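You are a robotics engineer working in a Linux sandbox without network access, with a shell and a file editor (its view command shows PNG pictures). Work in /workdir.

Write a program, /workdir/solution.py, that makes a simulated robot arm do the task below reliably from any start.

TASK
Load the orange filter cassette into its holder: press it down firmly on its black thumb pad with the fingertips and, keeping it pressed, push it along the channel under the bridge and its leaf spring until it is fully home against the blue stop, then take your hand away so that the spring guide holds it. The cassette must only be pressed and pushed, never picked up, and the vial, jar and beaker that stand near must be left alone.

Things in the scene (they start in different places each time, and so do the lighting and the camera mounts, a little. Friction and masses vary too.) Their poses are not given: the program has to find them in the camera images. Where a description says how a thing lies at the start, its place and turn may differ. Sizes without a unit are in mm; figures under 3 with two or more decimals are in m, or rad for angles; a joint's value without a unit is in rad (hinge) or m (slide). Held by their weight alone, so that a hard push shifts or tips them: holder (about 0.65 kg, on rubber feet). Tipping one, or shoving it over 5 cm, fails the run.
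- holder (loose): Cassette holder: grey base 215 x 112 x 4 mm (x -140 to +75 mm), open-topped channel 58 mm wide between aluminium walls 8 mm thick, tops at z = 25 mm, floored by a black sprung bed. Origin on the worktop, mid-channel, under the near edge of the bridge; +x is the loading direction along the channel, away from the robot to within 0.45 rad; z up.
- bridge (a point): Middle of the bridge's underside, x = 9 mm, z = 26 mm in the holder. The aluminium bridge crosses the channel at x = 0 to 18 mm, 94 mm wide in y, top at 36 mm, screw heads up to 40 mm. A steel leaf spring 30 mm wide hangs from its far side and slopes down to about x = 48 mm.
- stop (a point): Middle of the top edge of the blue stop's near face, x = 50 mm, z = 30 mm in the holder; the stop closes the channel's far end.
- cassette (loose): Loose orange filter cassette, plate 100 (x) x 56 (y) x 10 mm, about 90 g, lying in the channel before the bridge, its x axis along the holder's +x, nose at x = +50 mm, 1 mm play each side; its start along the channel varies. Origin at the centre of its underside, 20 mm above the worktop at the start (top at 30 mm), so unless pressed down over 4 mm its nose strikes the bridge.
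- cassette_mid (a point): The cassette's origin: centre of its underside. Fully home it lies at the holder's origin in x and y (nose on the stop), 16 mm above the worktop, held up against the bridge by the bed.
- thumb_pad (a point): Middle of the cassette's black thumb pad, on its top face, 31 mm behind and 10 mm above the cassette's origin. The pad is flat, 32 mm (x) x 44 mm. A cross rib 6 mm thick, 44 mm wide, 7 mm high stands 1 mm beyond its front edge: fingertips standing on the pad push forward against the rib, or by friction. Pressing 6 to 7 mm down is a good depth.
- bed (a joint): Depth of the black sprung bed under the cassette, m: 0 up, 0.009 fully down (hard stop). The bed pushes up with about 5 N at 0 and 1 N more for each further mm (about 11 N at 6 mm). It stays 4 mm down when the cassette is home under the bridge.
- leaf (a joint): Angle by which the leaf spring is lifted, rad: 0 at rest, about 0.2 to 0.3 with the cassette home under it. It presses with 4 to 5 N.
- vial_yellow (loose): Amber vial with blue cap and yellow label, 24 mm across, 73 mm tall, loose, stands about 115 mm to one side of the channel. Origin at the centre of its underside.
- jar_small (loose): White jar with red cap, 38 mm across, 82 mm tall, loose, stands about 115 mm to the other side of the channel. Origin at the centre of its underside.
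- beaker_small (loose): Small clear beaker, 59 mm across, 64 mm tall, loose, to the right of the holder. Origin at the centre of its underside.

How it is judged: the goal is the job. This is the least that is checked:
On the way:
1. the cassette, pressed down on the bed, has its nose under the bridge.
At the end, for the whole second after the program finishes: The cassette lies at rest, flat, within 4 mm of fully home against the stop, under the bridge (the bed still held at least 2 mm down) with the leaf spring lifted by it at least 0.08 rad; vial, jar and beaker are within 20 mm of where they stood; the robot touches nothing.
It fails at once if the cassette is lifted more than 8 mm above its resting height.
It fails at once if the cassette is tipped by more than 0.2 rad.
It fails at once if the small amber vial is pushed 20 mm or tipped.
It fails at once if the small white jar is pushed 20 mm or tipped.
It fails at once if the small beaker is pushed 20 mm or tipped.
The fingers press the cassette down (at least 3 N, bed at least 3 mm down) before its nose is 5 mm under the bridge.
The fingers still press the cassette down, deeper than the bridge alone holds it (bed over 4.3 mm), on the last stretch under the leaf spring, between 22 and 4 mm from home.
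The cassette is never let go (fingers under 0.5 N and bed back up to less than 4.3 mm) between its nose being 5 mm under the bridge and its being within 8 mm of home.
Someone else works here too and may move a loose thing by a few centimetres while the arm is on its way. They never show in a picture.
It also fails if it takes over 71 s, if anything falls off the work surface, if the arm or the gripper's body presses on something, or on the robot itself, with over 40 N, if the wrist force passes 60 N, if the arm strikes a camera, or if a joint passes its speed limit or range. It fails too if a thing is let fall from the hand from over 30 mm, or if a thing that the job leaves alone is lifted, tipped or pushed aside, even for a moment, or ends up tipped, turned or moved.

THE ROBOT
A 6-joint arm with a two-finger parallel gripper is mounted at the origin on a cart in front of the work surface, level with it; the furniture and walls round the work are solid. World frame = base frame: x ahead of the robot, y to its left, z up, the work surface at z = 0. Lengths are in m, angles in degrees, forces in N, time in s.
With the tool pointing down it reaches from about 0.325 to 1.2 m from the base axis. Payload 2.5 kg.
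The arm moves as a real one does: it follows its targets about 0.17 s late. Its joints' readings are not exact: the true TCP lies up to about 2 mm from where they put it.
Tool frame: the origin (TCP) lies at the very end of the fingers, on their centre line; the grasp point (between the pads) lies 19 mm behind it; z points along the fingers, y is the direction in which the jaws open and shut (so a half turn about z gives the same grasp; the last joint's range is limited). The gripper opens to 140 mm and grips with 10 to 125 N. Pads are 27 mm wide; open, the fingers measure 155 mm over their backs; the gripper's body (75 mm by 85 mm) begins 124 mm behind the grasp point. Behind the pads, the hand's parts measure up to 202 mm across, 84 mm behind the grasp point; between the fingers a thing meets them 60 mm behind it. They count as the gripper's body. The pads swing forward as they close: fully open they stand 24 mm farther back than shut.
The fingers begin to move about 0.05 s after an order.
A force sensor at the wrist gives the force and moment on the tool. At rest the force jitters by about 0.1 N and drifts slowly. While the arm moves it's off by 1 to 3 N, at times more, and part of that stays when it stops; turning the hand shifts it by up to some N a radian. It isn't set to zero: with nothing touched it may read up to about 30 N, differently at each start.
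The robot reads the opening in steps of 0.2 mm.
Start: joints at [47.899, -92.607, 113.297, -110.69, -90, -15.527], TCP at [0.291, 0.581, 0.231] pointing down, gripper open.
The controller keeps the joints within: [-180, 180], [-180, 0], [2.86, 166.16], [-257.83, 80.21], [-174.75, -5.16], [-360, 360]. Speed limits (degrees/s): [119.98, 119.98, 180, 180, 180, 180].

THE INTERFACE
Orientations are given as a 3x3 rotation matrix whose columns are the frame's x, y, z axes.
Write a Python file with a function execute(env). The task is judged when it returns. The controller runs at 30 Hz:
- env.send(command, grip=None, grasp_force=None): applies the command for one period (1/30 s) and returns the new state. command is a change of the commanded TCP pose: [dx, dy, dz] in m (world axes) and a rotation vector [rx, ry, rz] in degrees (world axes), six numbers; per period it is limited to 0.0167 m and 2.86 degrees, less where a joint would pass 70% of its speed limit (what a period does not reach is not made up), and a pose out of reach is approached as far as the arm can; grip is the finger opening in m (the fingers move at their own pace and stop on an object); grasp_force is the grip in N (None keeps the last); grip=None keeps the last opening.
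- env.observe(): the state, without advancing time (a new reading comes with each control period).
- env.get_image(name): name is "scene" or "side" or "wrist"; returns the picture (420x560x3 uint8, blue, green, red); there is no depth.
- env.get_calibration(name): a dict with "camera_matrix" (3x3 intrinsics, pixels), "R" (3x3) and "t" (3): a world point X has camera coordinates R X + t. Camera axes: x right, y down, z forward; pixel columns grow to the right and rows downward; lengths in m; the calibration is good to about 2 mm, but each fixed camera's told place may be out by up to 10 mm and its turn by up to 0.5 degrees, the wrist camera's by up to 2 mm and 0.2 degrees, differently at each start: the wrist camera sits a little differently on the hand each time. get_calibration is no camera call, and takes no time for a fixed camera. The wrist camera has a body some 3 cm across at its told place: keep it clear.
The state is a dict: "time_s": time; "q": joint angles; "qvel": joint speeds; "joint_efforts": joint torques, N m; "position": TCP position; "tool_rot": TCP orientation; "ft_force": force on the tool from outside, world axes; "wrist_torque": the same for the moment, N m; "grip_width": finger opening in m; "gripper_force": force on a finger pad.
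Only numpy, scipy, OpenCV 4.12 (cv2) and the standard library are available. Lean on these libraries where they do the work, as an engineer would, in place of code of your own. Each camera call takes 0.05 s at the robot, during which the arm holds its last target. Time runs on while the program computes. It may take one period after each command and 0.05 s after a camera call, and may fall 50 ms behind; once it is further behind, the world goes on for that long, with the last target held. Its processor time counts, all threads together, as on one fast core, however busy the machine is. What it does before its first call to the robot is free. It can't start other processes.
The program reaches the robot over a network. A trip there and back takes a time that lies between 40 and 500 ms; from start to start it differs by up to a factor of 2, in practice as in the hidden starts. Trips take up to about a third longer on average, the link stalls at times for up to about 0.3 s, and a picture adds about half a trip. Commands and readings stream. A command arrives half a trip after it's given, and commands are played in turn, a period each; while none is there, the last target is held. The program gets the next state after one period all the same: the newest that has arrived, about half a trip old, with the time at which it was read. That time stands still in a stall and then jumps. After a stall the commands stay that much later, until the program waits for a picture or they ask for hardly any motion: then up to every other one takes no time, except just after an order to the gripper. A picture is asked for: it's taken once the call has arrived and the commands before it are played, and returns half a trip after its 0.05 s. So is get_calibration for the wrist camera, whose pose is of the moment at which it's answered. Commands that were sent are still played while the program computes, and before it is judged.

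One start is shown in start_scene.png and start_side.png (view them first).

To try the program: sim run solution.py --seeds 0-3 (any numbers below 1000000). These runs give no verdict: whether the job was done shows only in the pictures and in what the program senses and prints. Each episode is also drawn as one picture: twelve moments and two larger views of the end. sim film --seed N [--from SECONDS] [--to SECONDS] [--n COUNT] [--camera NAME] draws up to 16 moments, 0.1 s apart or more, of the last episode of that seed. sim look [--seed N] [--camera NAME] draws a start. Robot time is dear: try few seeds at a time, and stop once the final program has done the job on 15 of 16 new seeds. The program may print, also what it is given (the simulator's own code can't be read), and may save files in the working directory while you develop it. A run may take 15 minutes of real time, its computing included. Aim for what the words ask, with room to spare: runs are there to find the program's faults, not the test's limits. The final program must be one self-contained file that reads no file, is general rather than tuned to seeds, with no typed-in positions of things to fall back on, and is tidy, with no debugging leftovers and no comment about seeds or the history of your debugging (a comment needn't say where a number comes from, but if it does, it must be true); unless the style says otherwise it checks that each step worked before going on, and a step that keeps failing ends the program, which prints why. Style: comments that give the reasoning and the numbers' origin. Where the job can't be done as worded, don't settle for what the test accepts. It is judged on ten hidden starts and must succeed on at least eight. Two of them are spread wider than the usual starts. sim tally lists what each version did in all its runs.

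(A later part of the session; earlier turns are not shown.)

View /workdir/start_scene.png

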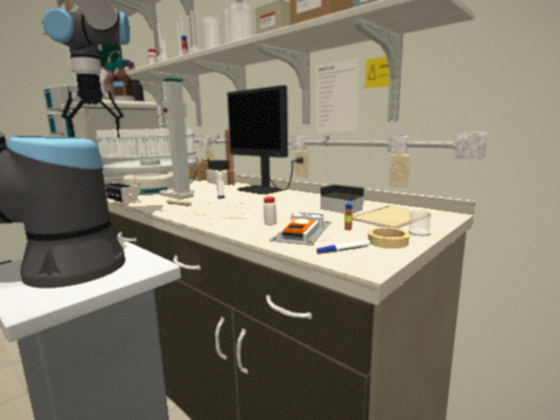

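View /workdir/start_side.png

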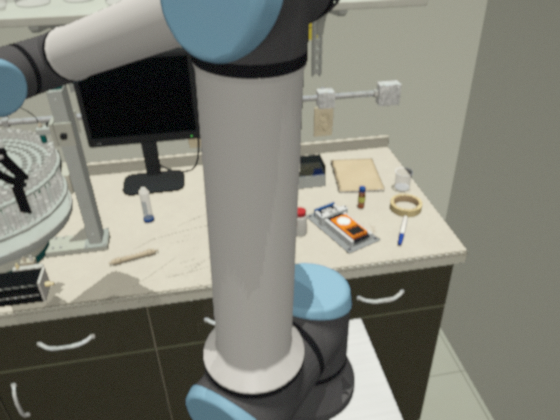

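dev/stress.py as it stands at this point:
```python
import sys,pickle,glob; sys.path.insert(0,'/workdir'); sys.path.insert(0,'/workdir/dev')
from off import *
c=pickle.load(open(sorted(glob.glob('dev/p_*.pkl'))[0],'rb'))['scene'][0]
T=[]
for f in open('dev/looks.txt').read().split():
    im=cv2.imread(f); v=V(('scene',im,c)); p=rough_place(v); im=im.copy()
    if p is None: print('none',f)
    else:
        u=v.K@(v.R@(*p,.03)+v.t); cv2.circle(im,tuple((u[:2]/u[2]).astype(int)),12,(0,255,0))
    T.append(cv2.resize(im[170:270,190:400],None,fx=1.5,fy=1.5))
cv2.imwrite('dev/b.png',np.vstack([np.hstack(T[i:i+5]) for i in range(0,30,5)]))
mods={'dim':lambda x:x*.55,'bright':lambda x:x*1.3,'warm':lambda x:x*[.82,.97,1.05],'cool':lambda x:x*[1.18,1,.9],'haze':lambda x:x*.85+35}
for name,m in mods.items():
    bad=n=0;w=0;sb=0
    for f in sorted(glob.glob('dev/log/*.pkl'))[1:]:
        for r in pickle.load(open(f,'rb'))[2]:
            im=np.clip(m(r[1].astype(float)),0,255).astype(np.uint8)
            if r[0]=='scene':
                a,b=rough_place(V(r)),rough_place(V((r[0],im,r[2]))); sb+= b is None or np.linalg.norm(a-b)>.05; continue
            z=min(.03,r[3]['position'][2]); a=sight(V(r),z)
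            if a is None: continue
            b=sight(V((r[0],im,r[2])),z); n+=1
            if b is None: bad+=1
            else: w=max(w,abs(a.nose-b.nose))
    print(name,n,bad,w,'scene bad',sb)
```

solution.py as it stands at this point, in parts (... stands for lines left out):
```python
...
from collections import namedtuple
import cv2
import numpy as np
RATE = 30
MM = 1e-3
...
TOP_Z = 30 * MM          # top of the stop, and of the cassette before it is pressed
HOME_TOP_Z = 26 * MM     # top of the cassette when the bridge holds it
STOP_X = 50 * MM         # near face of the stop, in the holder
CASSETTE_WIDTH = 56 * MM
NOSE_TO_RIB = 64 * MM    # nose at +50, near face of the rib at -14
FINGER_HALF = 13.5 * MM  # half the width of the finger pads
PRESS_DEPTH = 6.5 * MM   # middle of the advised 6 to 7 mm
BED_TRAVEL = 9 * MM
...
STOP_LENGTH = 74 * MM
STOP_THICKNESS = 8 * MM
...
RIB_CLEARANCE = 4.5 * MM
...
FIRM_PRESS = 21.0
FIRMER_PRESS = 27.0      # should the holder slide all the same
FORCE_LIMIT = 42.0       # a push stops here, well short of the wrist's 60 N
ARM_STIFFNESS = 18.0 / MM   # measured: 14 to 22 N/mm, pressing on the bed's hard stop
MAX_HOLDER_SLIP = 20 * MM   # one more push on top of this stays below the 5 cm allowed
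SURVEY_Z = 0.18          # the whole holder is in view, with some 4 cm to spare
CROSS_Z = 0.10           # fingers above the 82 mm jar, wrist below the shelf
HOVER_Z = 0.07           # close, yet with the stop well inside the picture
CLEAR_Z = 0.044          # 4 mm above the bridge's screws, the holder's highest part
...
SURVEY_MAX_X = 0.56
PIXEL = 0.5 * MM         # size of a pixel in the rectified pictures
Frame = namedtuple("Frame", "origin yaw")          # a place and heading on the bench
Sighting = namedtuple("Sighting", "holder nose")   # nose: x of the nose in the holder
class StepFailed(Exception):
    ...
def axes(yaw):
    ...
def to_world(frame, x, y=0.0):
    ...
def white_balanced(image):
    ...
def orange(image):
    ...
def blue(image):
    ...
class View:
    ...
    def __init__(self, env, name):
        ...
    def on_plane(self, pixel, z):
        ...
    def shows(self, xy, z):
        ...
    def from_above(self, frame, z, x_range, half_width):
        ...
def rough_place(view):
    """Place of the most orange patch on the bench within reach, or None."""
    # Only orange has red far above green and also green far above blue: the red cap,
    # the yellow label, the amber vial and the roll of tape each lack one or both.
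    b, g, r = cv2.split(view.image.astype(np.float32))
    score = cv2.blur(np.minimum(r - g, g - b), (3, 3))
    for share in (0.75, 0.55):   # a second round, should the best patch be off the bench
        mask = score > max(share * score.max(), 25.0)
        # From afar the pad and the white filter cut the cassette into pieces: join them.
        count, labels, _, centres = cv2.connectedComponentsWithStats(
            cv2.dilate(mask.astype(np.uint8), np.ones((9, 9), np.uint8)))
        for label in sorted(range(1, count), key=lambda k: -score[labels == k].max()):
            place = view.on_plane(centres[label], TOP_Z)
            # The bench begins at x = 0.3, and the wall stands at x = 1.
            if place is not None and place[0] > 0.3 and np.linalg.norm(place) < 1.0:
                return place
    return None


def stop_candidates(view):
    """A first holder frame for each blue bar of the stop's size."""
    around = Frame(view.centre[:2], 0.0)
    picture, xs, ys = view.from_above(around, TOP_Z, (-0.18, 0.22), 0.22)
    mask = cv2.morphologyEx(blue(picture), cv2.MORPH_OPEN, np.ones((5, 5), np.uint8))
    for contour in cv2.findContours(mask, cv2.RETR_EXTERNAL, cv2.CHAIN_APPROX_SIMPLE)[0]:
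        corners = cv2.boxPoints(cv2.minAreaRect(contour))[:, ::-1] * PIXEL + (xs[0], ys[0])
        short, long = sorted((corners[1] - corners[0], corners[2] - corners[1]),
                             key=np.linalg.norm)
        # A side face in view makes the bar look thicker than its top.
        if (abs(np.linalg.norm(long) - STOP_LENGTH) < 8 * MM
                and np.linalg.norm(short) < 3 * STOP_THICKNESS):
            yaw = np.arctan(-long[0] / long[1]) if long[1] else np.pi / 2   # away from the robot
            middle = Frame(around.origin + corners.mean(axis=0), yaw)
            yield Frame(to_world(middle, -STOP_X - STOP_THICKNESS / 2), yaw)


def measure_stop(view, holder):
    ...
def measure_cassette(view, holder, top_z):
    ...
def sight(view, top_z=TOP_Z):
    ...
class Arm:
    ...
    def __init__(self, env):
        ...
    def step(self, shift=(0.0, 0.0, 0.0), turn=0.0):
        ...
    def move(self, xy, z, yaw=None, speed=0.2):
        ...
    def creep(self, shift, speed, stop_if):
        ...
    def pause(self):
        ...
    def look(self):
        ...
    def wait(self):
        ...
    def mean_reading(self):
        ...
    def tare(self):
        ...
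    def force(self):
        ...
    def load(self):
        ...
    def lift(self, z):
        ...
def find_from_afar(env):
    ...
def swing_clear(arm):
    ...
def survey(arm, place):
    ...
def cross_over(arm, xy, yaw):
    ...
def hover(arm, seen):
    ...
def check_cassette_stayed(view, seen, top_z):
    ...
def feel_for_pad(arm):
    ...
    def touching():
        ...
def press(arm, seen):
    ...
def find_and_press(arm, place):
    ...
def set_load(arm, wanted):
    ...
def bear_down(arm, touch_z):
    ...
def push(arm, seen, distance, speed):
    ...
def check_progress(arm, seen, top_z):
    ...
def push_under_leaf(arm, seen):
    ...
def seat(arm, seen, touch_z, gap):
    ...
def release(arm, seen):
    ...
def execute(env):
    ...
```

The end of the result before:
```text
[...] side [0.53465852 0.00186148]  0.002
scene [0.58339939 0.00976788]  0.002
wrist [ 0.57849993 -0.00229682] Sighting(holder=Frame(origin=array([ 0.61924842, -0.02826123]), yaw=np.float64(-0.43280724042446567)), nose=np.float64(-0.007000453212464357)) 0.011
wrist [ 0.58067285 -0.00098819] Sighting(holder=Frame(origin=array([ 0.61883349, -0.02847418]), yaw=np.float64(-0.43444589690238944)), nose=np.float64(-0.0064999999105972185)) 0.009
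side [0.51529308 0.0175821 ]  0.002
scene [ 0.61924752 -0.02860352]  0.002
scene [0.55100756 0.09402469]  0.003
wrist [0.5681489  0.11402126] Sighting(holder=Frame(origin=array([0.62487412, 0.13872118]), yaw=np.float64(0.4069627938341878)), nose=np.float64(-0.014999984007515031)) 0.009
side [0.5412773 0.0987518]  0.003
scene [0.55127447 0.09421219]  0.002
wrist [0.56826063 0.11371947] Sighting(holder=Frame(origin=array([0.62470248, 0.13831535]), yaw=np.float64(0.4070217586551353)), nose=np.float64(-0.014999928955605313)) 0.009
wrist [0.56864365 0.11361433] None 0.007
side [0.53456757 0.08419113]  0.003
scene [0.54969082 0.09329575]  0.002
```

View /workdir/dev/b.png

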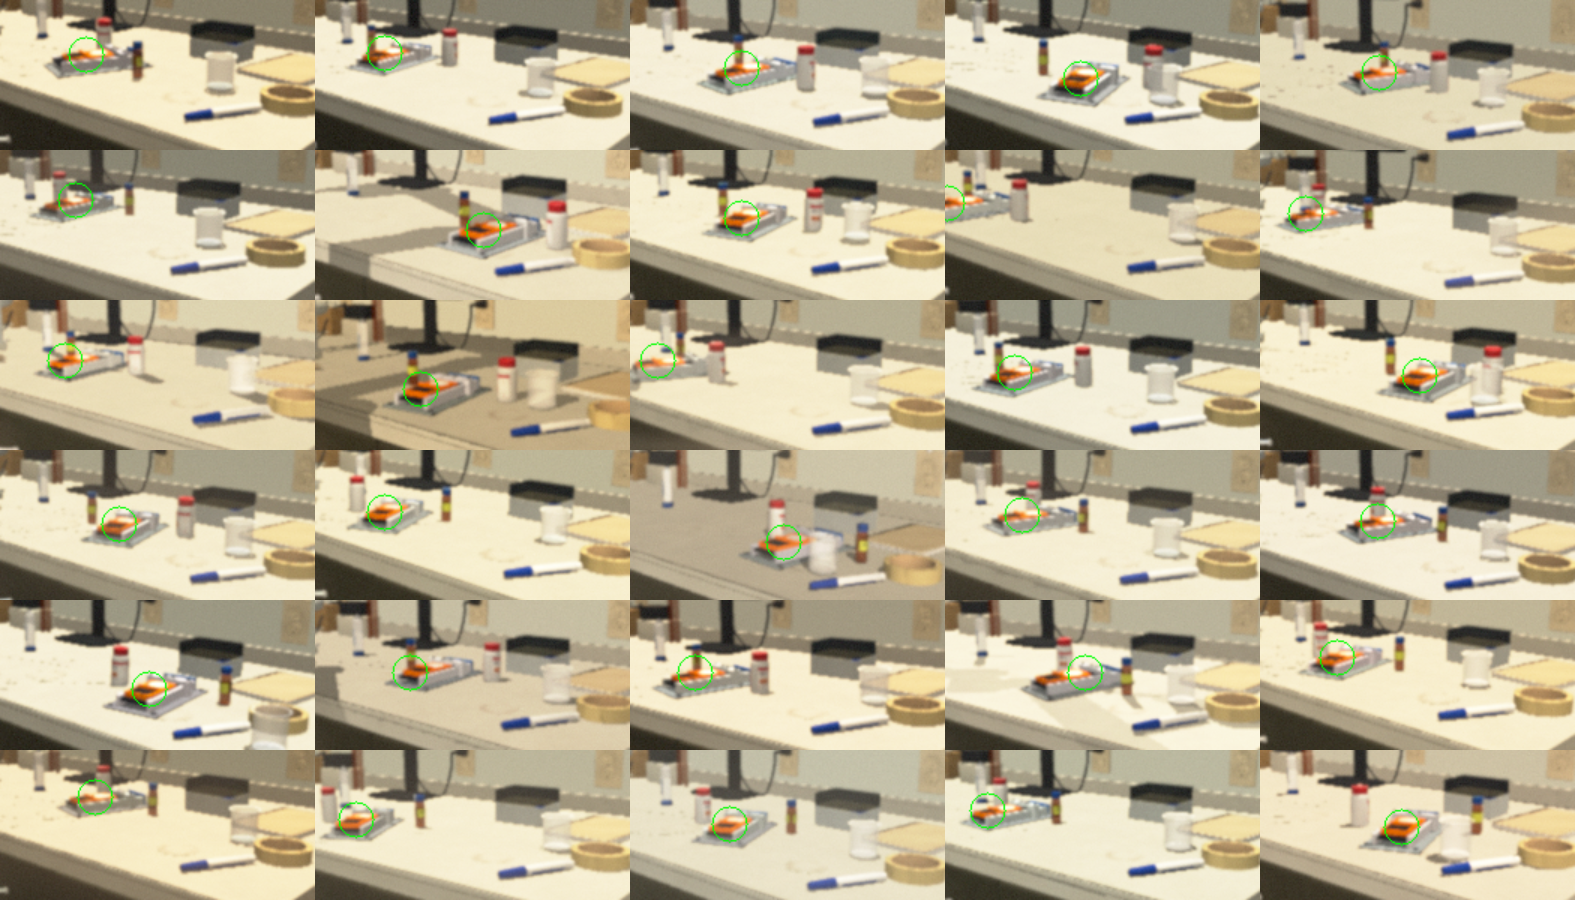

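```bash
cd /workdir; python3 - <<'E'
s=open('solution.py').read()
a=s.index('    for share in (0.75'); b=s.index('def stop_candidates')
s=s[:a]+'''    mask = (score > max(0.55 * score.max(), 25.0)).astype(np.uint8)
    # From afar the pad and the white filter cut the cassette into pieces: join them.
    count, labels, _, centres = cv2.connectedComponentsWithStats(
        cv2.dilate(mask, np.ones((9, 9), np.uint8)))
    for label in sorted(range(1, count), key=lambda k: -score[labels == k].max()):
        place = view.on_plane(centres[label], TOP_Z)
        # The bench begins at x = 0.3, and the wall stands at about x = 1.
        if place is not None and place[0] > 0.3 and np.linalg.norm(place) < 1.0:
            return place
    return None


'''+s[b:]
open('solution.py','w').write(s)
E
python3 dev/stress.py; cat solution.py
```

```text
dim 91 0 0.0005004504936484081 scene bad 0
bright 91 0 0.000998830062198884 scene bad 0
warm 91 0 0.0005004343643705165 scene bad 0
cool 91 0 0.0005004305914473733 scene bad 0
haze 91 0 0.001000432963800731 scene bad 0
"""Load the filter cassette: press on its thumb pad, push it home, let go.

A fixed camera tells roughly where the cassette is.  All fine measuring is done
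with the wrist camera, because the joints' errors shift it and the fingers
alike.  The shut fingers then feel for the pad, press it down and push along the
channel, and the gap between nose and stop is checked in pictures.

The holder is loose, and with a light press the leaf spring resists about as much
as the feet grip.  Measured in pushes, the feet have some 1.4 times the friction
of the cassette on the bed, so each newton of press adds more grip than drag.
The cassette is therefore pressed right down onto the bed's hard stop until its
nose is past the leaf's slope, and more lightly again to meet the blue stop.

Units are m, rad, N and s.  The tool always points down, with its x axis (the
wrist camera's side) along the channel, so the camera looks at bridge and stop.
"""
from collections import namedtuple

import cv2
import numpy as np

RATE = 30
MM = 1e-3

# Geometry from the task description.
TOP_Z = 30 * MM          # top of the stop, and of the cassette before it is pressed
HOME_TOP_Z = 26 * MM     # top of the cassette when the bridge holds it
STOP_X = 50 * MM         # near face of the stop, in the holder
CASSETTE_WIDTH = 56 * MM
NOSE_TO_RIB = 64 * MM    # nose at +50, near face of the rib at -14
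FINGER_HALF = 13.5 * MM  # half the width of the finger pads
PRESS_DEPTH = 6.5 * MM   # middle of the advised 6 to 7 mm
BED_TRAVEL = 9 * MM

# Top face of the stop, measured in rectified wrist pictures.
STOP_LENGTH = 74 * MM
STOP_THICKNESS = 8 * MM

# The camera mount may be out by 2 mm and 0.2 degrees (1 mm at the fingertips),
# so the fingers come down this far short of the rib and still stand on the pad.
RIB_CLEARANCE = 4.5 * MM

# With frictions of 0.25 on the bed and 0.36 on the bench, at the low end of those
# measured, grip and drag under the leaf break even at a press of about 12 N.
FIRM_PRESS = 21.0
FIRMER_PRESS = 27.0      # should the holder slide all the same
FORCE_LIMIT = 42.0       # a push stops here, well short of the wrist's 60 N
ARM_STIFFNESS = 18.0 / MM   # measured: 14 to 22 N/mm, pressing on the bed's hard stop
MAX_HOLDER_SLIP = 20 * MM   # one more push on top of this stays below the 5 cm allowed

SURVEY_Z = 0.18          # the whole holder is in view, with some 4 cm to spare
CROSS_Z = 0.10           # fingers above the 82 mm jar, wrist below the shelf
HOVER_Z = 0.07           # close, yet with the stop well inside the picture
CLEAR_Z = 0.044          # 4 mm above the bridge's screws, the holder's highest part
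# At survey height the wrist is level with the wall shelf, whose front edge the
# scene camera puts at about x = 0.67; the wrist reaches some 6 cm beyond the TCP.
SURVEY_MAX_X = 0.56

PIXEL = 0.5 * MM         # size of a pixel in the rectified pictures

Frame = namedtuple("Frame", "origin yaw")          # a place and heading on the bench
Sighting = namedtuple("Sighting", "holder nose")   # nose: x of the nose in the holder


class StepFailed(Exception):
    """A step did not have the result it should have."""


def axes(yaw):
    return np.array([[np.cos(yaw), -np.sin(yaw)], [np.sin(yaw), np.cos(yaw)]])


def to_world(frame, x, y=0.0):
    return frame.origin + axes(frame.yaw) @ (x, y)


# ------------------------------------------------------------------- vision

def white_balanced(image):
    """Gives the bench, which fills most of a wrist picture's upper half, a set cream tint."""
    bench = np.median(image[:image.shape[0] // 2:4, ::4].reshape(-1, 3), axis=0)
    gains = np.array([0.82, 0.94, 1.0]) / np.maximum(bench, 1.0)
    return cv2.transform(image, np.diag(gains / gains.max()))


def orange(image):
    """Saturation tells the cassette from the cream bench, in light and in shadow.

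    The hues run on toward yellow, because bright light clips the red channel.
    """
    return cv2.inRange(cv2.cvtColor(image, cv2.COLOR_BGR2HSV), (6, 130, 40), (29, 255, 255))


def blue(image):
    """The lower bound on brightness keeps out the noisy hues of the black bed."""
    return cv2.inRange(cv2.cvtColor(image, cv2.COLOR_BGR2HSV), (98, 60, 40), (122, 255, 255))


class View:
    """A picture together with the pose of the camera that took it."""

    def __init__(self, env, name):
        image = env.get_image(name)
        self.image = white_balanced(image) if name == "wrist" else image
        calibration = env.get_calibration(name)
        self.K, self.R, self.t = (np.asarray(calibration[key], float)
                                  for key in ("camera_matrix", "R", "t"))
        self.centre = -self.R.T @ self.t

    def on_plane(self, pixel, z):
        """Where a pixel's ray meets the level z, or None if it points upward."""
        ray = self.R.T @ np.linalg.solve(self.K, (*pixel, 1.0))
        if ray[2] >= 0:
            return None
        return (self.centre + ray * (z - self.centre[2]) / ray[2])[:2]

    def shows(self, xy, z):
        """Whether a point lies inside the picture."""
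        u, v, w = self.K @ (self.R @ (*xy, z) + self.t)
        return 0 <= u / w <= self.image.shape[1] - 1 and 0 <= v / w <= self.image.shape[0] - 1

    def from_above(self, frame, z, x_range, half_width):
        """The level z drawn to scale, with the frame's x of each row and y of each column."""
        xs = np.arange(*x_range, PIXEL)
        ys = np.arange(-half_width, half_width, PIXEL)
        to_frame = np.array([[0, PIXEL, xs[0]], [PIXEL, 0, ys[0]], [0, 0, 1]])
        to_bench = np.vstack([np.c_[axes(frame.yaw), frame.origin], (0, 0, 1)])
        to_image = self.K @ np.c_[self.R[:, :2], self.R[:, 2] * z + self.t]
        picture = cv2.warpPerspective(self.image, to_image @ to_bench @ to_frame,
                                      (len(ys), len(xs)),
                                      flags=cv2.INTER_LINEAR | cv2.WARP_INVERSE_MAP)
        return picture, xs, ys


def rough_place(view):
    """Place of the most orange patch on the bench within reach, or None."""
    # Only orange has red far above green and also green far above blue: the red cap,
    # the yellow label, the amber vial and the roll of tape each lack one or both.
    b, g, r = cv2.split(view.image.astype(np.float32))
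    score = cv2.blur(np.minimum(r - g, g - b), (3, 3))
    mask = (score > max(0.55 * score.max(), 25.0)).astype(np.uint8)
    # From afar the pad and the white filter cut the cassette into pieces: join them.
    count, labels, _, centres = cv2.connectedComponentsWithStats(
        cv2.dilate(mask, np.ones((9, 9), np.uint8)))
    for label in sorted(range(1, count), key=lambda k: -score[labels == k].max()):
        place = view.on_plane(centres[label], TOP_Z)
        # The bench begins at x = 0.3, and the wall stands at about x = 1.
        if place is not None and place[0] > 0.3 and np.linalg.norm(place) < 1.0:
            return place
    return None


def stop_candidates(view):
    """A first holder frame for each blue bar of the stop's size."""
    around = Frame(view.centre[:2], 0.0)
    picture, xs, ys = view.from_above(around, TOP_Z, (-0.18, 0.22), 0.22)
    mask = cv2.morphologyEx(blue(picture), cv2.MORPH_OPEN, np.ones((5, 5), np.uint8))
    for contour in cv2.findContours(mask, cv2.RETR_EXTERNAL, cv2.CHAIN_APPROX_SIMPLE)[0]:
        corners = cv2.boxPoints(cv2.minAreaRect(contour))[:, ::-1] * PIXEL + (xs[0], ys[0])
        short, long = sorted((corners[1] - corners[0], corners[2] - corners[1]),
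                             key=np.linalg.norm)
        # A side face in view makes the bar look thicker than its top.
        if (abs(np.linalg.norm(long) - STOP_LENGTH) < 8 * MM
                and np.linalg.norm(short) < 3 * STOP_THICKNESS):
            yaw = np.arctan(-long[0] / long[1]) if long[1] else np.pi / 2   # away from the robot
            middle = Frame(around.origin + corners.mean(axis=0), yaw)
            yield Frame(to_world(middle, -STOP_X - STOP_THICKNESS / 2), yaw)


def measure_stop(view, holder):
    """Middle of the stop's near top edge in the world, or None.

    It is taken from the far edge: the near one merges with the blue face below it.
    """
    # A stop cut by the picture's border would be measured off centre.
    if not all(view.shows(to_world(holder, STOP_X + STOP_THICKNESS, side * STOP_LENGTH / 2), TOP_Z)
               for side in (-1, 1)):
        return None
    picture, xs, ys = view.from_above(holder, TOP_Z, (STOP_X - 0.01, STOP_X + 0.025), 0.046)
    mask = cv2.morphologyEx(blue(picture), cv2.MORPH_OPEN, np.ones((5, 5), np.uint8)) > 0
    columns = np.flatnonzero(mask.any(axis=0))
    if abs(len(columns) * PIXEL - STOP_LENGTH) > 8 * MM:
        return None
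    far_edge = np.median([xs[mask[:, c]][-1] for c in columns]) + PIXEL / 2
    return to_world(holder, far_edge - STOP_THICKNESS, ys[columns].mean())


def measure_cassette(view, holder, top_z):
    """x of the nose and a point (x, y) of the centre line, in the holder; or None."""
    picture, xs, ys = view.from_above(holder, top_z, (-0.145, STOP_X + 0.006), 0.04)
    mask = cv2.morphologyEx(orange(picture), cv2.MORPH_OPEN, np.ones((3, 3), np.uint8)) > 0
    right = ys[mask.argmax(axis=1)]
    left = ys[::-1][mask[:, ::-1].argmax(axis=1)]
    # Rows that the fingers or the bridge hide do not show the full width.
    whole = mask.any(axis=1) & (np.abs(left - right - CASSETTE_WIDTH) < 3.5 * MM)
    if whole.sum() * PIXEL < 20 * MM:
        return None
    middle = np.array([xs[whole].mean(), (left + right)[whole].mean() / 2])
    # The nose is read in two strips that the leaf spring (30 mm wide) leaves in view.
    off_axis = np.abs(ys - middle[1])
    strips = np.flatnonzero((off_axis > 19 * MM) & (off_axis < 25 * MM) & mask.any(axis=0))
    if len(strips) == 0:
        return None
    return np.median([xs[mask[:, c]][-1] for c in strips]) + PIXEL / 2, middle


def sight(view, top_z=TOP_Z):
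    """The holder's frame and the cassette's nose in it, or None."""
    for holder in stop_candidates(view):
        # The line from the cassette to the stop is a longer base for the heading than
        # the stop alone; each pass measures in the frame that the last one found.
        for _ in range(3):
            stop, cassette = measure_stop(view, holder), measure_cassette(view, holder, top_z)
            if stop is None or cassette is None:
                break
            nose = to_world(holder, cassette[0])
            line = stop - to_world(holder, *cassette[1])
            yaw = np.arctan2(line[1], line[0])
            holder = Frame(to_world(Frame(stop, yaw), -STOP_X), yaw)
        else:
            return Sighting(holder, (nose - holder.origin) @ axes(yaw)[:, 0])
    return None


# ------------------------------------------------------------------- motion

class Arm:
    """Keeps the commanded pose, since the readings come too late to steer by."""

    def __init__(self, env):
        self.env = env
        self.state = env.observe()
        self.position = np.array(self.state["position"], float)
        self.yaw = np.arctan2(self.state["tool_rot"][1][0], self.state["tool_rot"][0][0])
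        self.zero = np.array(self.state["ft_force"], float)

    def step(self, shift=(0.0, 0.0, 0.0), turn=0.0):
        # Shut firmly, the two fingers brace each other and make one stiff thumb.
        self.state = self.env.send([*shift, 0.0, 0.0, np.degrees(turn)],
                                   grip=0.0, grasp_force=60.0)
        self.position = self.position + shift
        self.yaw += turn

    def move(self, xy, z, yaw=None, speed=0.2):
        """A straight, smooth move in free air at the given mean speed."""
        shift = np.array([*xy, z]) - self.position
        turn = 0.0 if yaw is None else yaw - self.yaw
        # The peak is 1.9 times the mean, well inside the limits of one period.
        duration = max(np.linalg.norm(shift) / speed, abs(turn) / 0.5, 0.6)
        u = np.linspace(0, 1, int(np.ceil(duration * RATE)) + 1)
        for share in np.diff(u ** 3 * (10 - 15 * u + 6 * u ** 2)):
            self.step(shift * share, turn * share)

    def creep(self, shift, speed, stop_if):
        """Moves at an even speed; returns True if stop_if() ended the move."""
        count = max(1, int(np.ceil(np.linalg.norm(shift) / speed * RATE)))
        for _ in range(count):
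            self.step(np.asarray(shift) / count)
            if stop_if():
                return True
        return False

    def pause(self):
        """Half a second is three times the arm's lag behind its targets."""
        for _ in range(RATE // 2):
            self.step()

    def look(self):
        self.pause()
        return View(self.env, "wrist")

    def wait(self):
        """Returns once the arm is at rest: this call is answered after all commands."""
        self.pause()
        self.env.get_calibration("wrist")

    def mean_reading(self):
        """Mean of the force sensor's readings; to be called after look() or wait()."""
        readings = []
        for _ in range(6):
            self.step()
            readings.append(self.state["ft_force"])
        return np.mean(readings, axis=0)

    def tare(self):
        self.zero = self.mean_reading()

    def force(self):
        """The newest force on the tool, counted from the last tare()."""
        return self.state["ft_force"] - self.zero

    def load(self):
        """The force with which the resting fingers press down."""
        return (self.mean_reading() - self.zero)[2]

    def lift(self, z):
        if z > self.position[2]:
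            self.move(self.position[:2], z, speed=0.04)


# --------------------------------------------------------------------- task

def find_from_afar(env):
    for name in ("scene", "side"):
        place = rough_place(View(env, name))
        if place is not None:
            return place
    return None


def swing_clear(arm):
    """Draws the hand in toward the base, away from the carousel and its tall post."""
    bearing = np.arctan2(arm.position[1], arm.position[0]) - 0.3
    arm.move(0.46 * axes(bearing)[:, 0], arm.position[2], yaw=bearing - 0.15)


def survey(arm, place):
    """Finds the holder from high up, re-centring on the cassette if need be."""
    for _ in range(3):
        if place is None:
            place = find_from_afar(arm.env)
            if place is None:
                continue
        # Standing 7 cm short of the cassette keeps the fingers from hiding it; 0.36
        # keeps the hand outside the circle round the base that it cannot reach.
        arm.move((np.clip(place[0] - 0.07, 0.36, SURVEY_MAX_X), place[1]), SURVEY_Z, yaw=0.0)
        view = arm.look()
        seen = sight(view)
        if seen is not None:
            return seen
        place = rough_place(view)
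    raise StepFailed("the cassette and its holder were not found in the pictures")


def cross_over(arm, xy, yaw):
    """The way between survey height and the holder, clear of both jar and shelf."""
    arm.lift(CROSS_Z)
    arm.move((min(xy[0], SURVEY_MAX_X), xy[1]), CROSS_Z, yaw, speed=0.12)


def hover(arm, seen):
    """Looks from close by until two sightings agree: someone may move the holder."""
    cross_over(arm, to_world(seen.holder, seen.nose - NOSE_TO_RIB), seen.holder.yaw)
    for _ in range(3):
        # Over the rib, the fingers hide little of the cassette and the stop is in view.
        arm.move(to_world(seen.holder, seen.nose - NOSE_TO_RIB), HOVER_Z, seen.holder.yaw,
                 speed=0.06)
        before, seen = seen, sight(arm.look())
        if seen is None:
            raise StepFailed("the holder was lost from view")
        moved = to_world(seen.holder, seen.nose) - to_world(before.holder, before.nose)
        if np.linalg.norm(moved) < 5 * MM and abs(seen.holder.yaw - before.holder.yaw) < 0.04:
            return seen
    raise StepFailed("the holder did not stay in one place")


def check_cassette_stayed(view, seen, top_z):
    cassette = measure_cassette(view, seen.holder, top_z)
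    if cassette is None or np.hypot(cassette[0] - seen.nose, cassette[1][1]) > 2.5 * MM:
        raise StepFailed("the cassette is no longer where it was seen")


def feel_for_pad(arm):
    """Lowers the fingers until they touch, and returns the height read at the touch."""
    heights = [arm.state["position"][2]]

    def touching():
        heights.append(arm.state["position"][2])
        # The bed's preload makes a step of about 4 N at the touch.
        return arm.force()[2] > 2.5

    # At 4 mm/s the arm runs on by less than the press depth before a reading arrives.
    # The way ends level with the channel's walls, so a miss cannot press on them.
    if not arm.creep((0, 0, TOP_Z - 5 * MM - CLEAR_Z), 4 * MM, touching):
        for _ in range(RATE):   # the last readings are still on their way
            arm.step()
            if touching():
                break
        else:
            raise StepFailed("the fingers did not meet the pad")
    touch_z = np.mean(heights[-2:])
    # The rib is 7 mm higher than the pad, and the height read is good to 2 mm.
    if abs(touch_z - TOP_Z) > 3.5 * MM:
        raise StepFailed(f"the fingers met something at z = {touch_z / MM:.1f} mm, not the pad")
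    return touch_z


def press(arm, seen):
    """Presses the pad down against the bed's spring; returns the pad's height at rest."""
    spot = to_world(seen.holder, seen.nose - NOSE_TO_RIB - RIB_CLEARANCE - FINGER_HALF)
    arm.move(spot, CLEAR_Z, seen.holder.yaw, speed=0.04)
    check_cassette_stayed(arm.look(), seen, TOP_Z)
    arm.tare()
    touch_z = feel_for_pad(arm)
    arm.move(spot, touch_z - PRESS_DEPTH, speed=6 * MM)
    check_cassette_stayed(arm.look(), seen, TOP_Z - PRESS_DEPTH)
    load = arm.load()
    if not 6.5 < load < 15.0:
        raise StepFailed(f"pressing takes {load:.1f} N, not the bed's 11 N or so")
    return touch_z


def find_and_press(arm, place):
    """Up to the press nothing has been moved, so a failed try can simply be repeated."""
    for tries_left in (2, 1, 0):
        seen = survey(arm, place)
        try:
            seen = hover(arm, seen)
            return seen, press(arm, seen)
        except StepFailed as reason:
            if not tries_left:
                raise
            print(f"Trying again: {reason}.")
            place = to_world(seen.holder, seen.nose - NOSE_TO_RIB)
            cross_over(arm, arm.position, arm.yaw)


def set_load(arm, wanted):
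    """On the hard stop only the arm yields, so its stiffness turns force into height."""
    for _ in range(5):
        arm.wait()
        load = arm.load()
        if abs(wanted - load) < 3.0:
            return
        arm.move(arm.position[:2], arm.position[2] - (wanted - load) / ARM_STIFFNESS)
    raise StepFailed(f"the press stays at {load:.1f} N in place of {wanted:.0f} N")


def bear_down(arm, touch_z):
    """Presses the bed onto its hard stop."""
    arm.move(arm.position[:2], touch_z - BED_TRAVEL)
    # The spring alone gives 14 N at most.  At 0.7 mm/s, even a reading that is a
    # second late lets the force run on by only 13 N.
    arm.creep((0, 0, -2.5 * MM), 0.7 * MM, lambda: arm.force()[2] > 15.5)
    set_load(arm, FIRM_PRESS)


def push(arm, seen, distance, speed):
    """Moves the fingers along the channel at an unchanged height."""
    shift = np.r_[axes(seen.holder.yaw)[:, 0] * distance, 0.0]
    if arm.creep(shift, speed, lambda: np.linalg.norm(arm.force()) > FORCE_LIMIT):
        raise StepFailed("the cassette jammed in the channel")


def check_progress(arm, seen, top_z):
    """The gap from nose to stop, and how far the holder has slid since the press."""
    for _ in range(2):
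        now = sight(arm.look(), top_z)
        if now is not None:
            slip = np.linalg.norm(to_world(now.holder, STOP_X) - to_world(seen.holder, STOP_X))
            if slip > MAX_HOLDER_SLIP:
                raise StepFailed("the holder slides along with the cassette")
            return STOP_X - now.nose, slip
    raise StepFailed("the cassette's nose and the stop are not both in view")


def push_under_leaf(arm, seen):
    """Brings the nose past the leaf's slope, which ends about 3 mm before the stop.

    It must not reach the stop yet: with the bed bottomed out, that would take the
    wrist force near its limit.  So the long push ends 6 mm short, for a fresh look.
    """
    push(arm, seen, STOP_X - seen.nose - 6 * MM, 12 * MM)
    for _ in range(4):
        gap, slip = check_progress(arm, seen, TOP_Z - BED_TRAVEL)
        if gap < 2.6 * MM:
            return gap
        if slip > 3 * MM:
            set_load(arm, FIRMER_PRESS)
        push(arm, seen, gap - 1.5 * MM, 5 * MM)
    raise StepFailed("the cassette does not go under the leaf spring")


def seat(arm, seen, touch_z, gap):
    """Eases back onto the bed's spring and closes the last gap with a few newtons."""
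    arm.move(arm.position[:2], touch_z - PRESS_DEPTH)
    for _ in range(3):
        # One millimetre more takes up the arm's give and the error of the picture.
        push(arm, seen, gap + 1 * MM, 3 * MM)
        gap, _ = check_progress(arm, seen, TOP_Z - PRESS_DEPTH)
        if gap < 0.6 * MM:   # less than a pixel of the wrist camera
            return
    raise StepFailed(f"the cassette stays {gap / MM:.1f} mm short of the stop")


def release(arm, seen):
    """Straight up, so as not to drag the cassette back; then checks that it stayed."""
    arm.lift(HOVER_Z)
    gap, slip = check_progress(arm, seen, HOME_TOP_Z)
    if gap > 2 * MM:
        raise StepFailed(f"the cassette came back {gap / MM:.1f} mm when let go")
    print(f"Cassette loaded: {gap / MM:.1f} mm from the stop, holder moved {slip / MM:.1f} mm.")


def execute(env):
    arm = Arm(env)
    try:
        place = find_from_afar(env)
        swing_clear(arm)
        seen, touch_z = find_and_press(arm, place)
        bear_down(arm, touch_z)
        gap = push_under_leaf(arm, seen)
        seat(arm, seen, touch_z, gap)
        release(arm, seen)
    except StepFailed as reason:
        print(f"Giving up: {reason}.")
        arm.lift(HOVER_Z)
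        arm.pause()
```

```bash
cd /workdir; sed -i 's/A straight, smooth move in free air at the given mean speed./A straight, smooth move at the given mean speed./; s/with the bed bottomed out, that would take the/with the bed bottomed out, that can take the/' solution.py; sim run solution.py --seeds 104-107; sim run solution.py --seeds 108-111
```

```text
seed 104: ran (40.33 s)
  peaks (forces smoothed over 0.04 s; joint_speed as a share of its limit): {'wrist_N': 29.15, 'joint_speed': 0.41}
  printed:
    Cassette loaded: -0.0 mm from the stop, holder moved 0.1 mm.
seed 105: ran (33.82 s)
  peaks (forces smoothed over 0.04 s; joint_speed as a share of its limit): {'wrist_N': 28.8, 'joint_speed': 0.3}
  printed:
    Cassette loaded: -0.0 mm from the stop, holder moved 0.2 mm.
seed 106: ran (34.24 s)
  peaks (forces smoothed over 0.04 s; joint_speed as a share of its limit): {'wrist_N': 26.61, 'joint_speed': 0.46}
  printed:
    Cassette loaded: 0.2 mm from the stop, holder moved 0.2 mm.
seed 107: ran (39.69 s)
  peaks (forces smoothed over 0.04 s; joint_speed as a share of its limit): {'wrist_N': 29.15, 'joint_speed': 0.46}
  printed:
    Cassette loaded: -0.2 mm from the stop, holder moved 0.4 mm.
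seed 104 drawn, picture: /workdir/pics/film_18_104.png
seed 105 drawn, picture: /workdir/pics/film_18_105.png
seed 106 drawn, picture: /workdir/pics/film_18_106.png
seed 107 drawn, picture: /workdir/pics/film_18_107.png
4 run
seed 108: ran (32.57 s)
  peaks (forces smoothed over 0.04 s; joint_speed as a share of its limit): {'wrist_N': 30.59, 'joint_speed': 0.39}
  printed:
    Cassette loaded: -0.0 mm from the stop, holder moved 0.5 mm.
seed 109: ran (32.82 s)
  peaks (forces smoothed over 0.04 s; joint_speed as a share of its limit): {'wrist_N': 26.86, 'joint_speed': 0.29}
  printed:
    Cassette loaded: -0.0 mm from the stop, holder moved 0.2 mm.
seed 110: ran (35.37 s)
  peaks (forces smoothed over 0.04 s; joint_speed as a share of its limit): {'wrist_N': 32.75, 'joint_speed': 0.41}
  printed:
    Cassette loaded: 0.5 mm from the stop, holder moved 0.1 mm.
seed 111: ran (33.59 s)
  peaks (forces smoothed over 0.04 s; joint_speed as a share of its limit): {'wrist_N': 24.33, 'joint_speed': 0.51}
  printed:
    Cassette loaded: 0.5 mm from the stop, holder moved 0.6 mm.
seed 108 drawn, picture: /workdir/pics/film_22_108.png
seed 109 drawn, picture: /workdir/pics/film_22_109.png
seed 110 drawn, picture: /workdir/pics/film_22_110.png
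seed 111 drawn, picture: /workdir/pics/film_22_111.png
4 run
```

View /workdir/pics/film_22_111.png

View /workdir/pics/film_22_108.png

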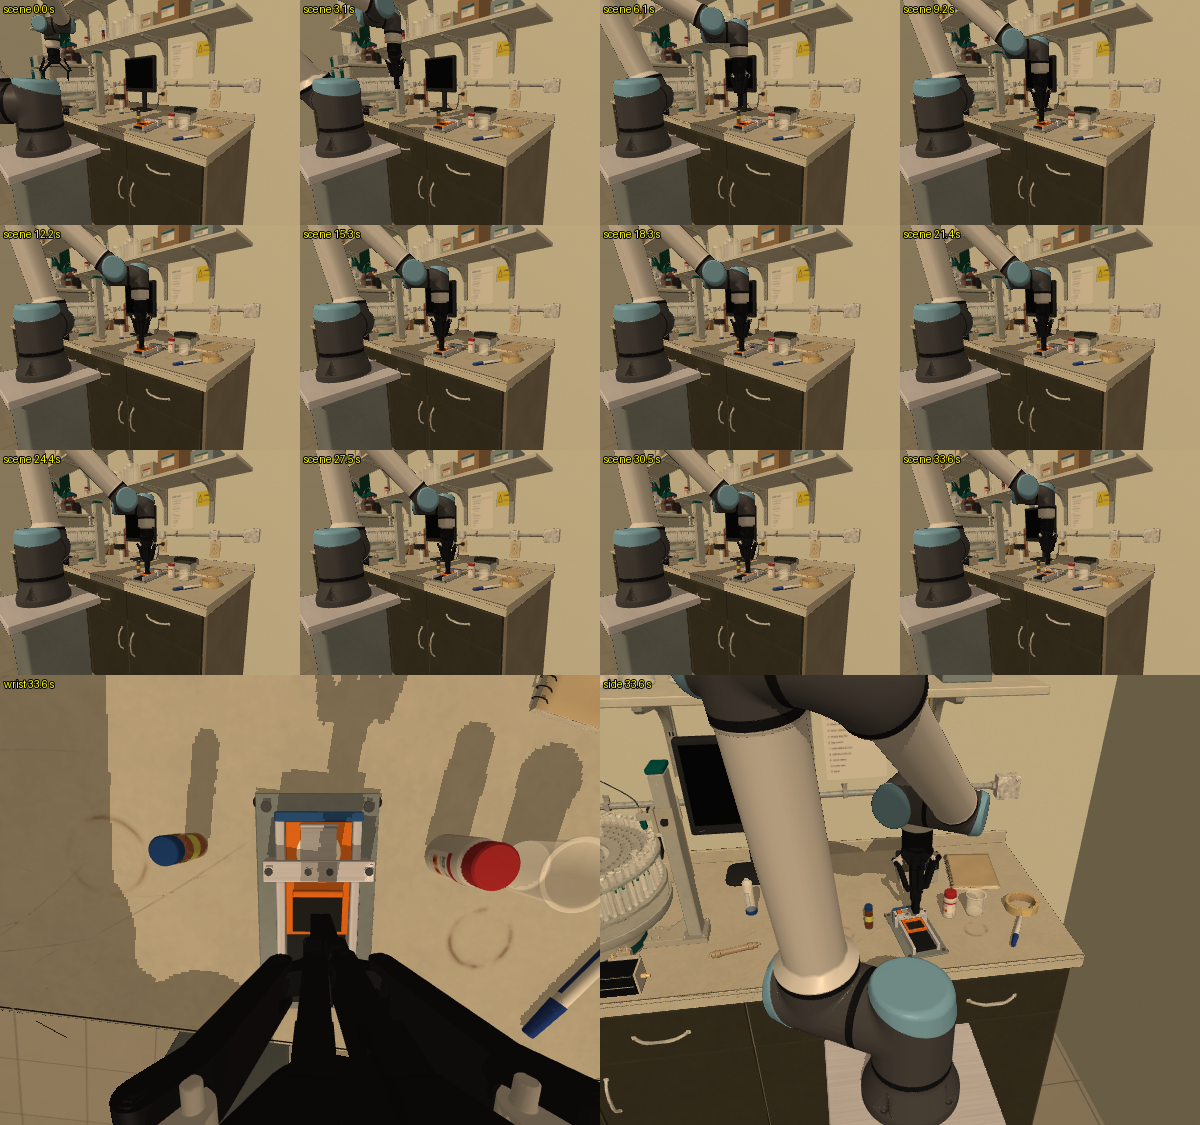

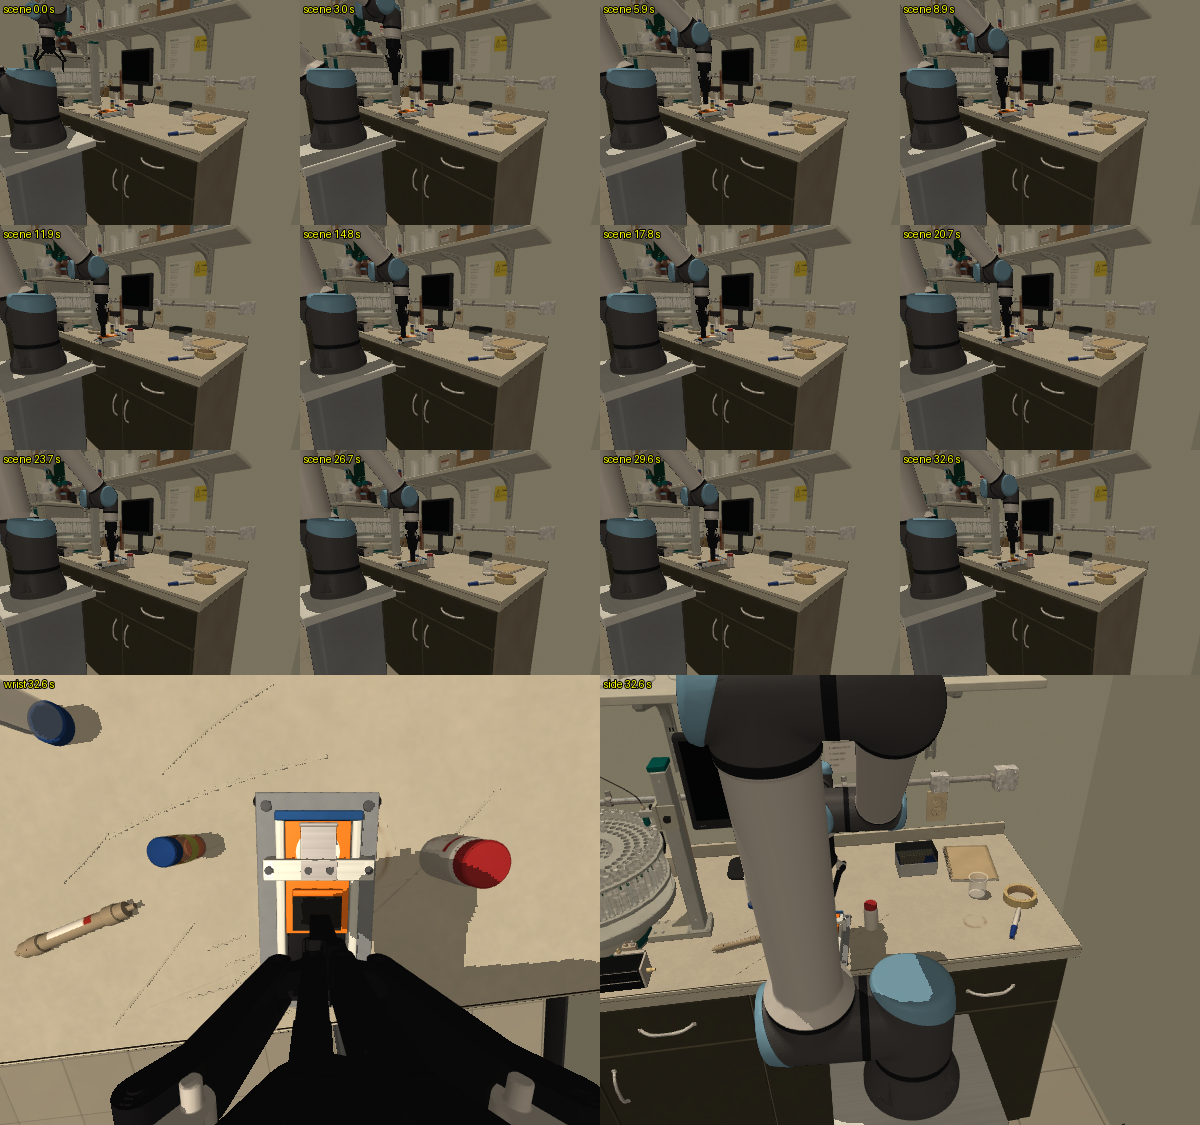

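```bash
cd /workdir; sim run solution.py --seeds 112-115 | grep -v drawn; sim run solution.py --seeds 116-119 | grep -v drawn; sim tally; python3 -c "
import cv2,glob,numpy as np
T=[cv2.resize(cv2.imread(sorted(glob.glob('pics/film_*_%d.png'%s))[-1])[675:1025,60:600],None,fx=.85,fy=.85,interpolation=cv2.INTER_AREA) for s in range(104,120)]
cv2.imwrite('dev/a.png',np.vstack([np.hstack(T[i:i+4]) for i in range(0,16,4)]))"
```

View /workdir/dev/a.png

```text
seed 112: ran (37.41 s)
  peaks (forces smoothed over 0.04 s; joint_speed as a share of its limit): {'wrist_N': 34.7, 'joint_speed': 0.38}
  printed:
    Cassette loaded: 0.2 mm from the stop, holder moved 1.3 mm.
seed 113: ran (35.49 s)
  peaks (forces smoothed over 0.04 s; joint_speed as a share of its limit): {'wrist_N': 28.4, 'joint_speed': 0.46}
  printed:
    Cassette loaded: -0.0 mm from the stop, holder moved 0.1 mm.
seed 114: ran (37.03 s)
  peaks (forces smoothed over 0.04 s; joint_speed as a share of its limit): {'wrist_N': 29.66, 'joint_speed': 0.46}
  printed:
    Cassette loaded: -0.2 mm from the stop, holder moved 0.2 mm.
seed 115: ran (36.84 s)
  peaks (forces smoothed over 0.04 s; joint_speed as a share of its limit): {'wrist_N': 29.41, 'joint_speed': 0.45}
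  printed:
    Cassette loaded: 0.2 mm from the stop, holder moved 0.7 mm.
4 run
seed 116: ran (36.15 s)
  peaks (forces smoothed over 0.04 s; joint_speed as a share of its limit): {'wrist_N': 27.49, 'joint_speed': 0.47}
  printed:
    Cassette loaded: 0.2 mm from the stop, holder moved 0.2 mm.
seed 117: ran (36.52 s)
  peaks (forces smoothed over 0.04 s; joint_speed as a share of its limit): {'wrist_N': 24.79, 'joint_speed': 0.5}
  printed:
    Cassette loaded: 0.5 mm from the stop, holder moved 0.8 mm.
seed 118: ran (37.97 s)
  peaks (forces smoothed over 0.04 s; joint_speed as a share of its limit): {'wrist_N': 31.56, 'joint_speed': 0.45}
  printed:
    Cassette loaded: -0.0 mm from the stop, holder moved 0.5 mm.
seed 119: ran (37.35 s)
  peaks (forces smoothed over 0.04 s; joint_speed as a share of its limit): {'wrist_N': 28.38, 'joint_speed': 0.39}
  printed:
    Cassette loaded: -0.0 mm from the stop, holder moved 0.4 mm.
4 run
version 1, dev/probe.py: 2 runs, on seeds 0-1; peak wrist force 0 N, highest fall 0 mm, largest shift of a thing to be left alone 0 mm
version 2, dev/probe2.py: 2 runs, on seeds 0-1; peak wrist force 1 N, highest fall 0 mm, largest shift of a thing to be left alone 0 mm
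version 3, dev/run.py: 1 runs, on seeds 0; peak wrist force 11 N, highest fall 0 mm, largest shift of a thing to be left alone 0 mm
version 4, dev/run.py: 4 runs, on seeds 0-3; peak wrist force 53 N, highest fall 0 mm, largest shift of a thing to be left alone 0 mm
version 5, dev/run.py: 4 runs, on seeds 3-6; peak wrist force 34 N, highest fall 0 mm, largest shift of a thing to be left alone 0 mm
version 6, dev/run.py: 1 runs, on seeds 1; peak wrist force 27 N, highest fall 0 mm, largest shift of a thing to be left alone 0 mm
version 7, solution.py as it stands: 16 runs, on seeds 104-119; peak wrist force 35 N, highest fall 0 mm, largest shift of a thing to be left alone 0 mm
```

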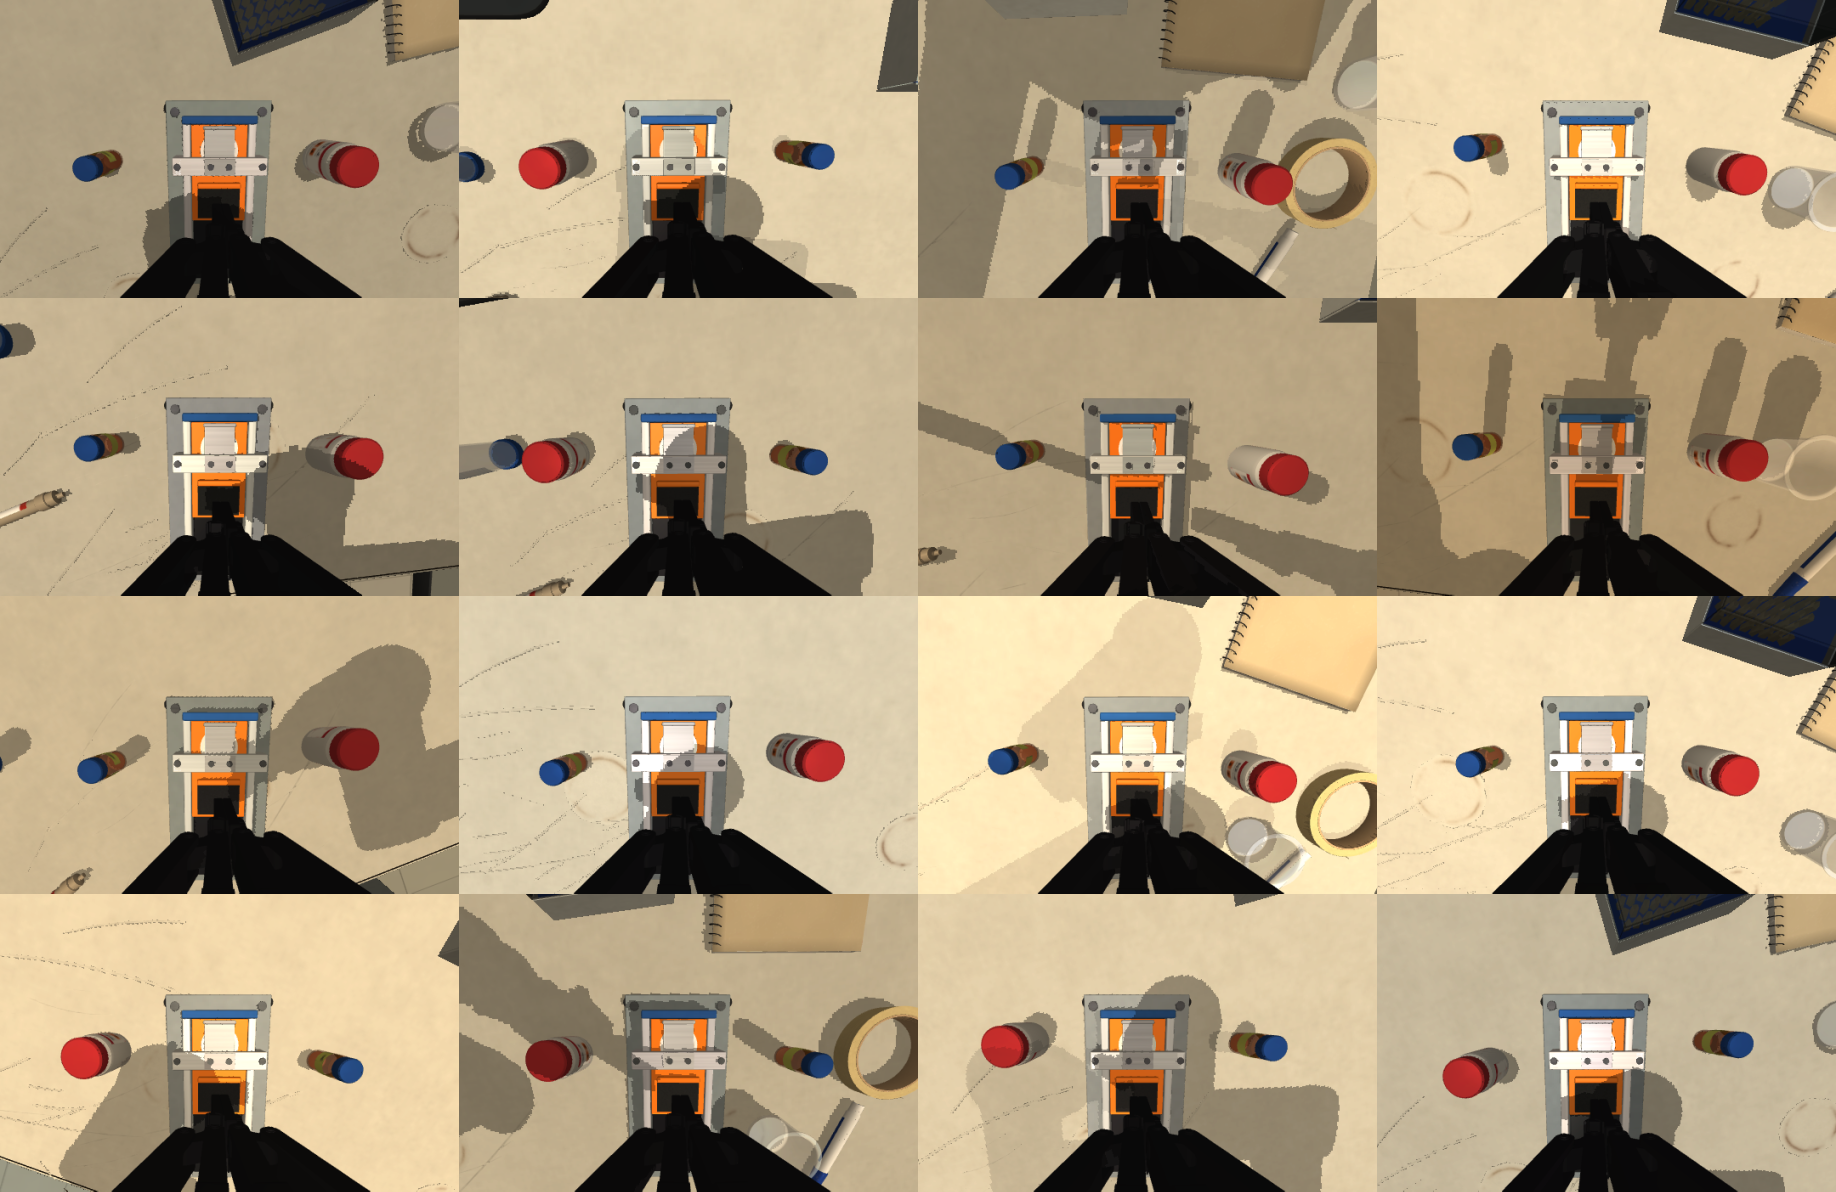

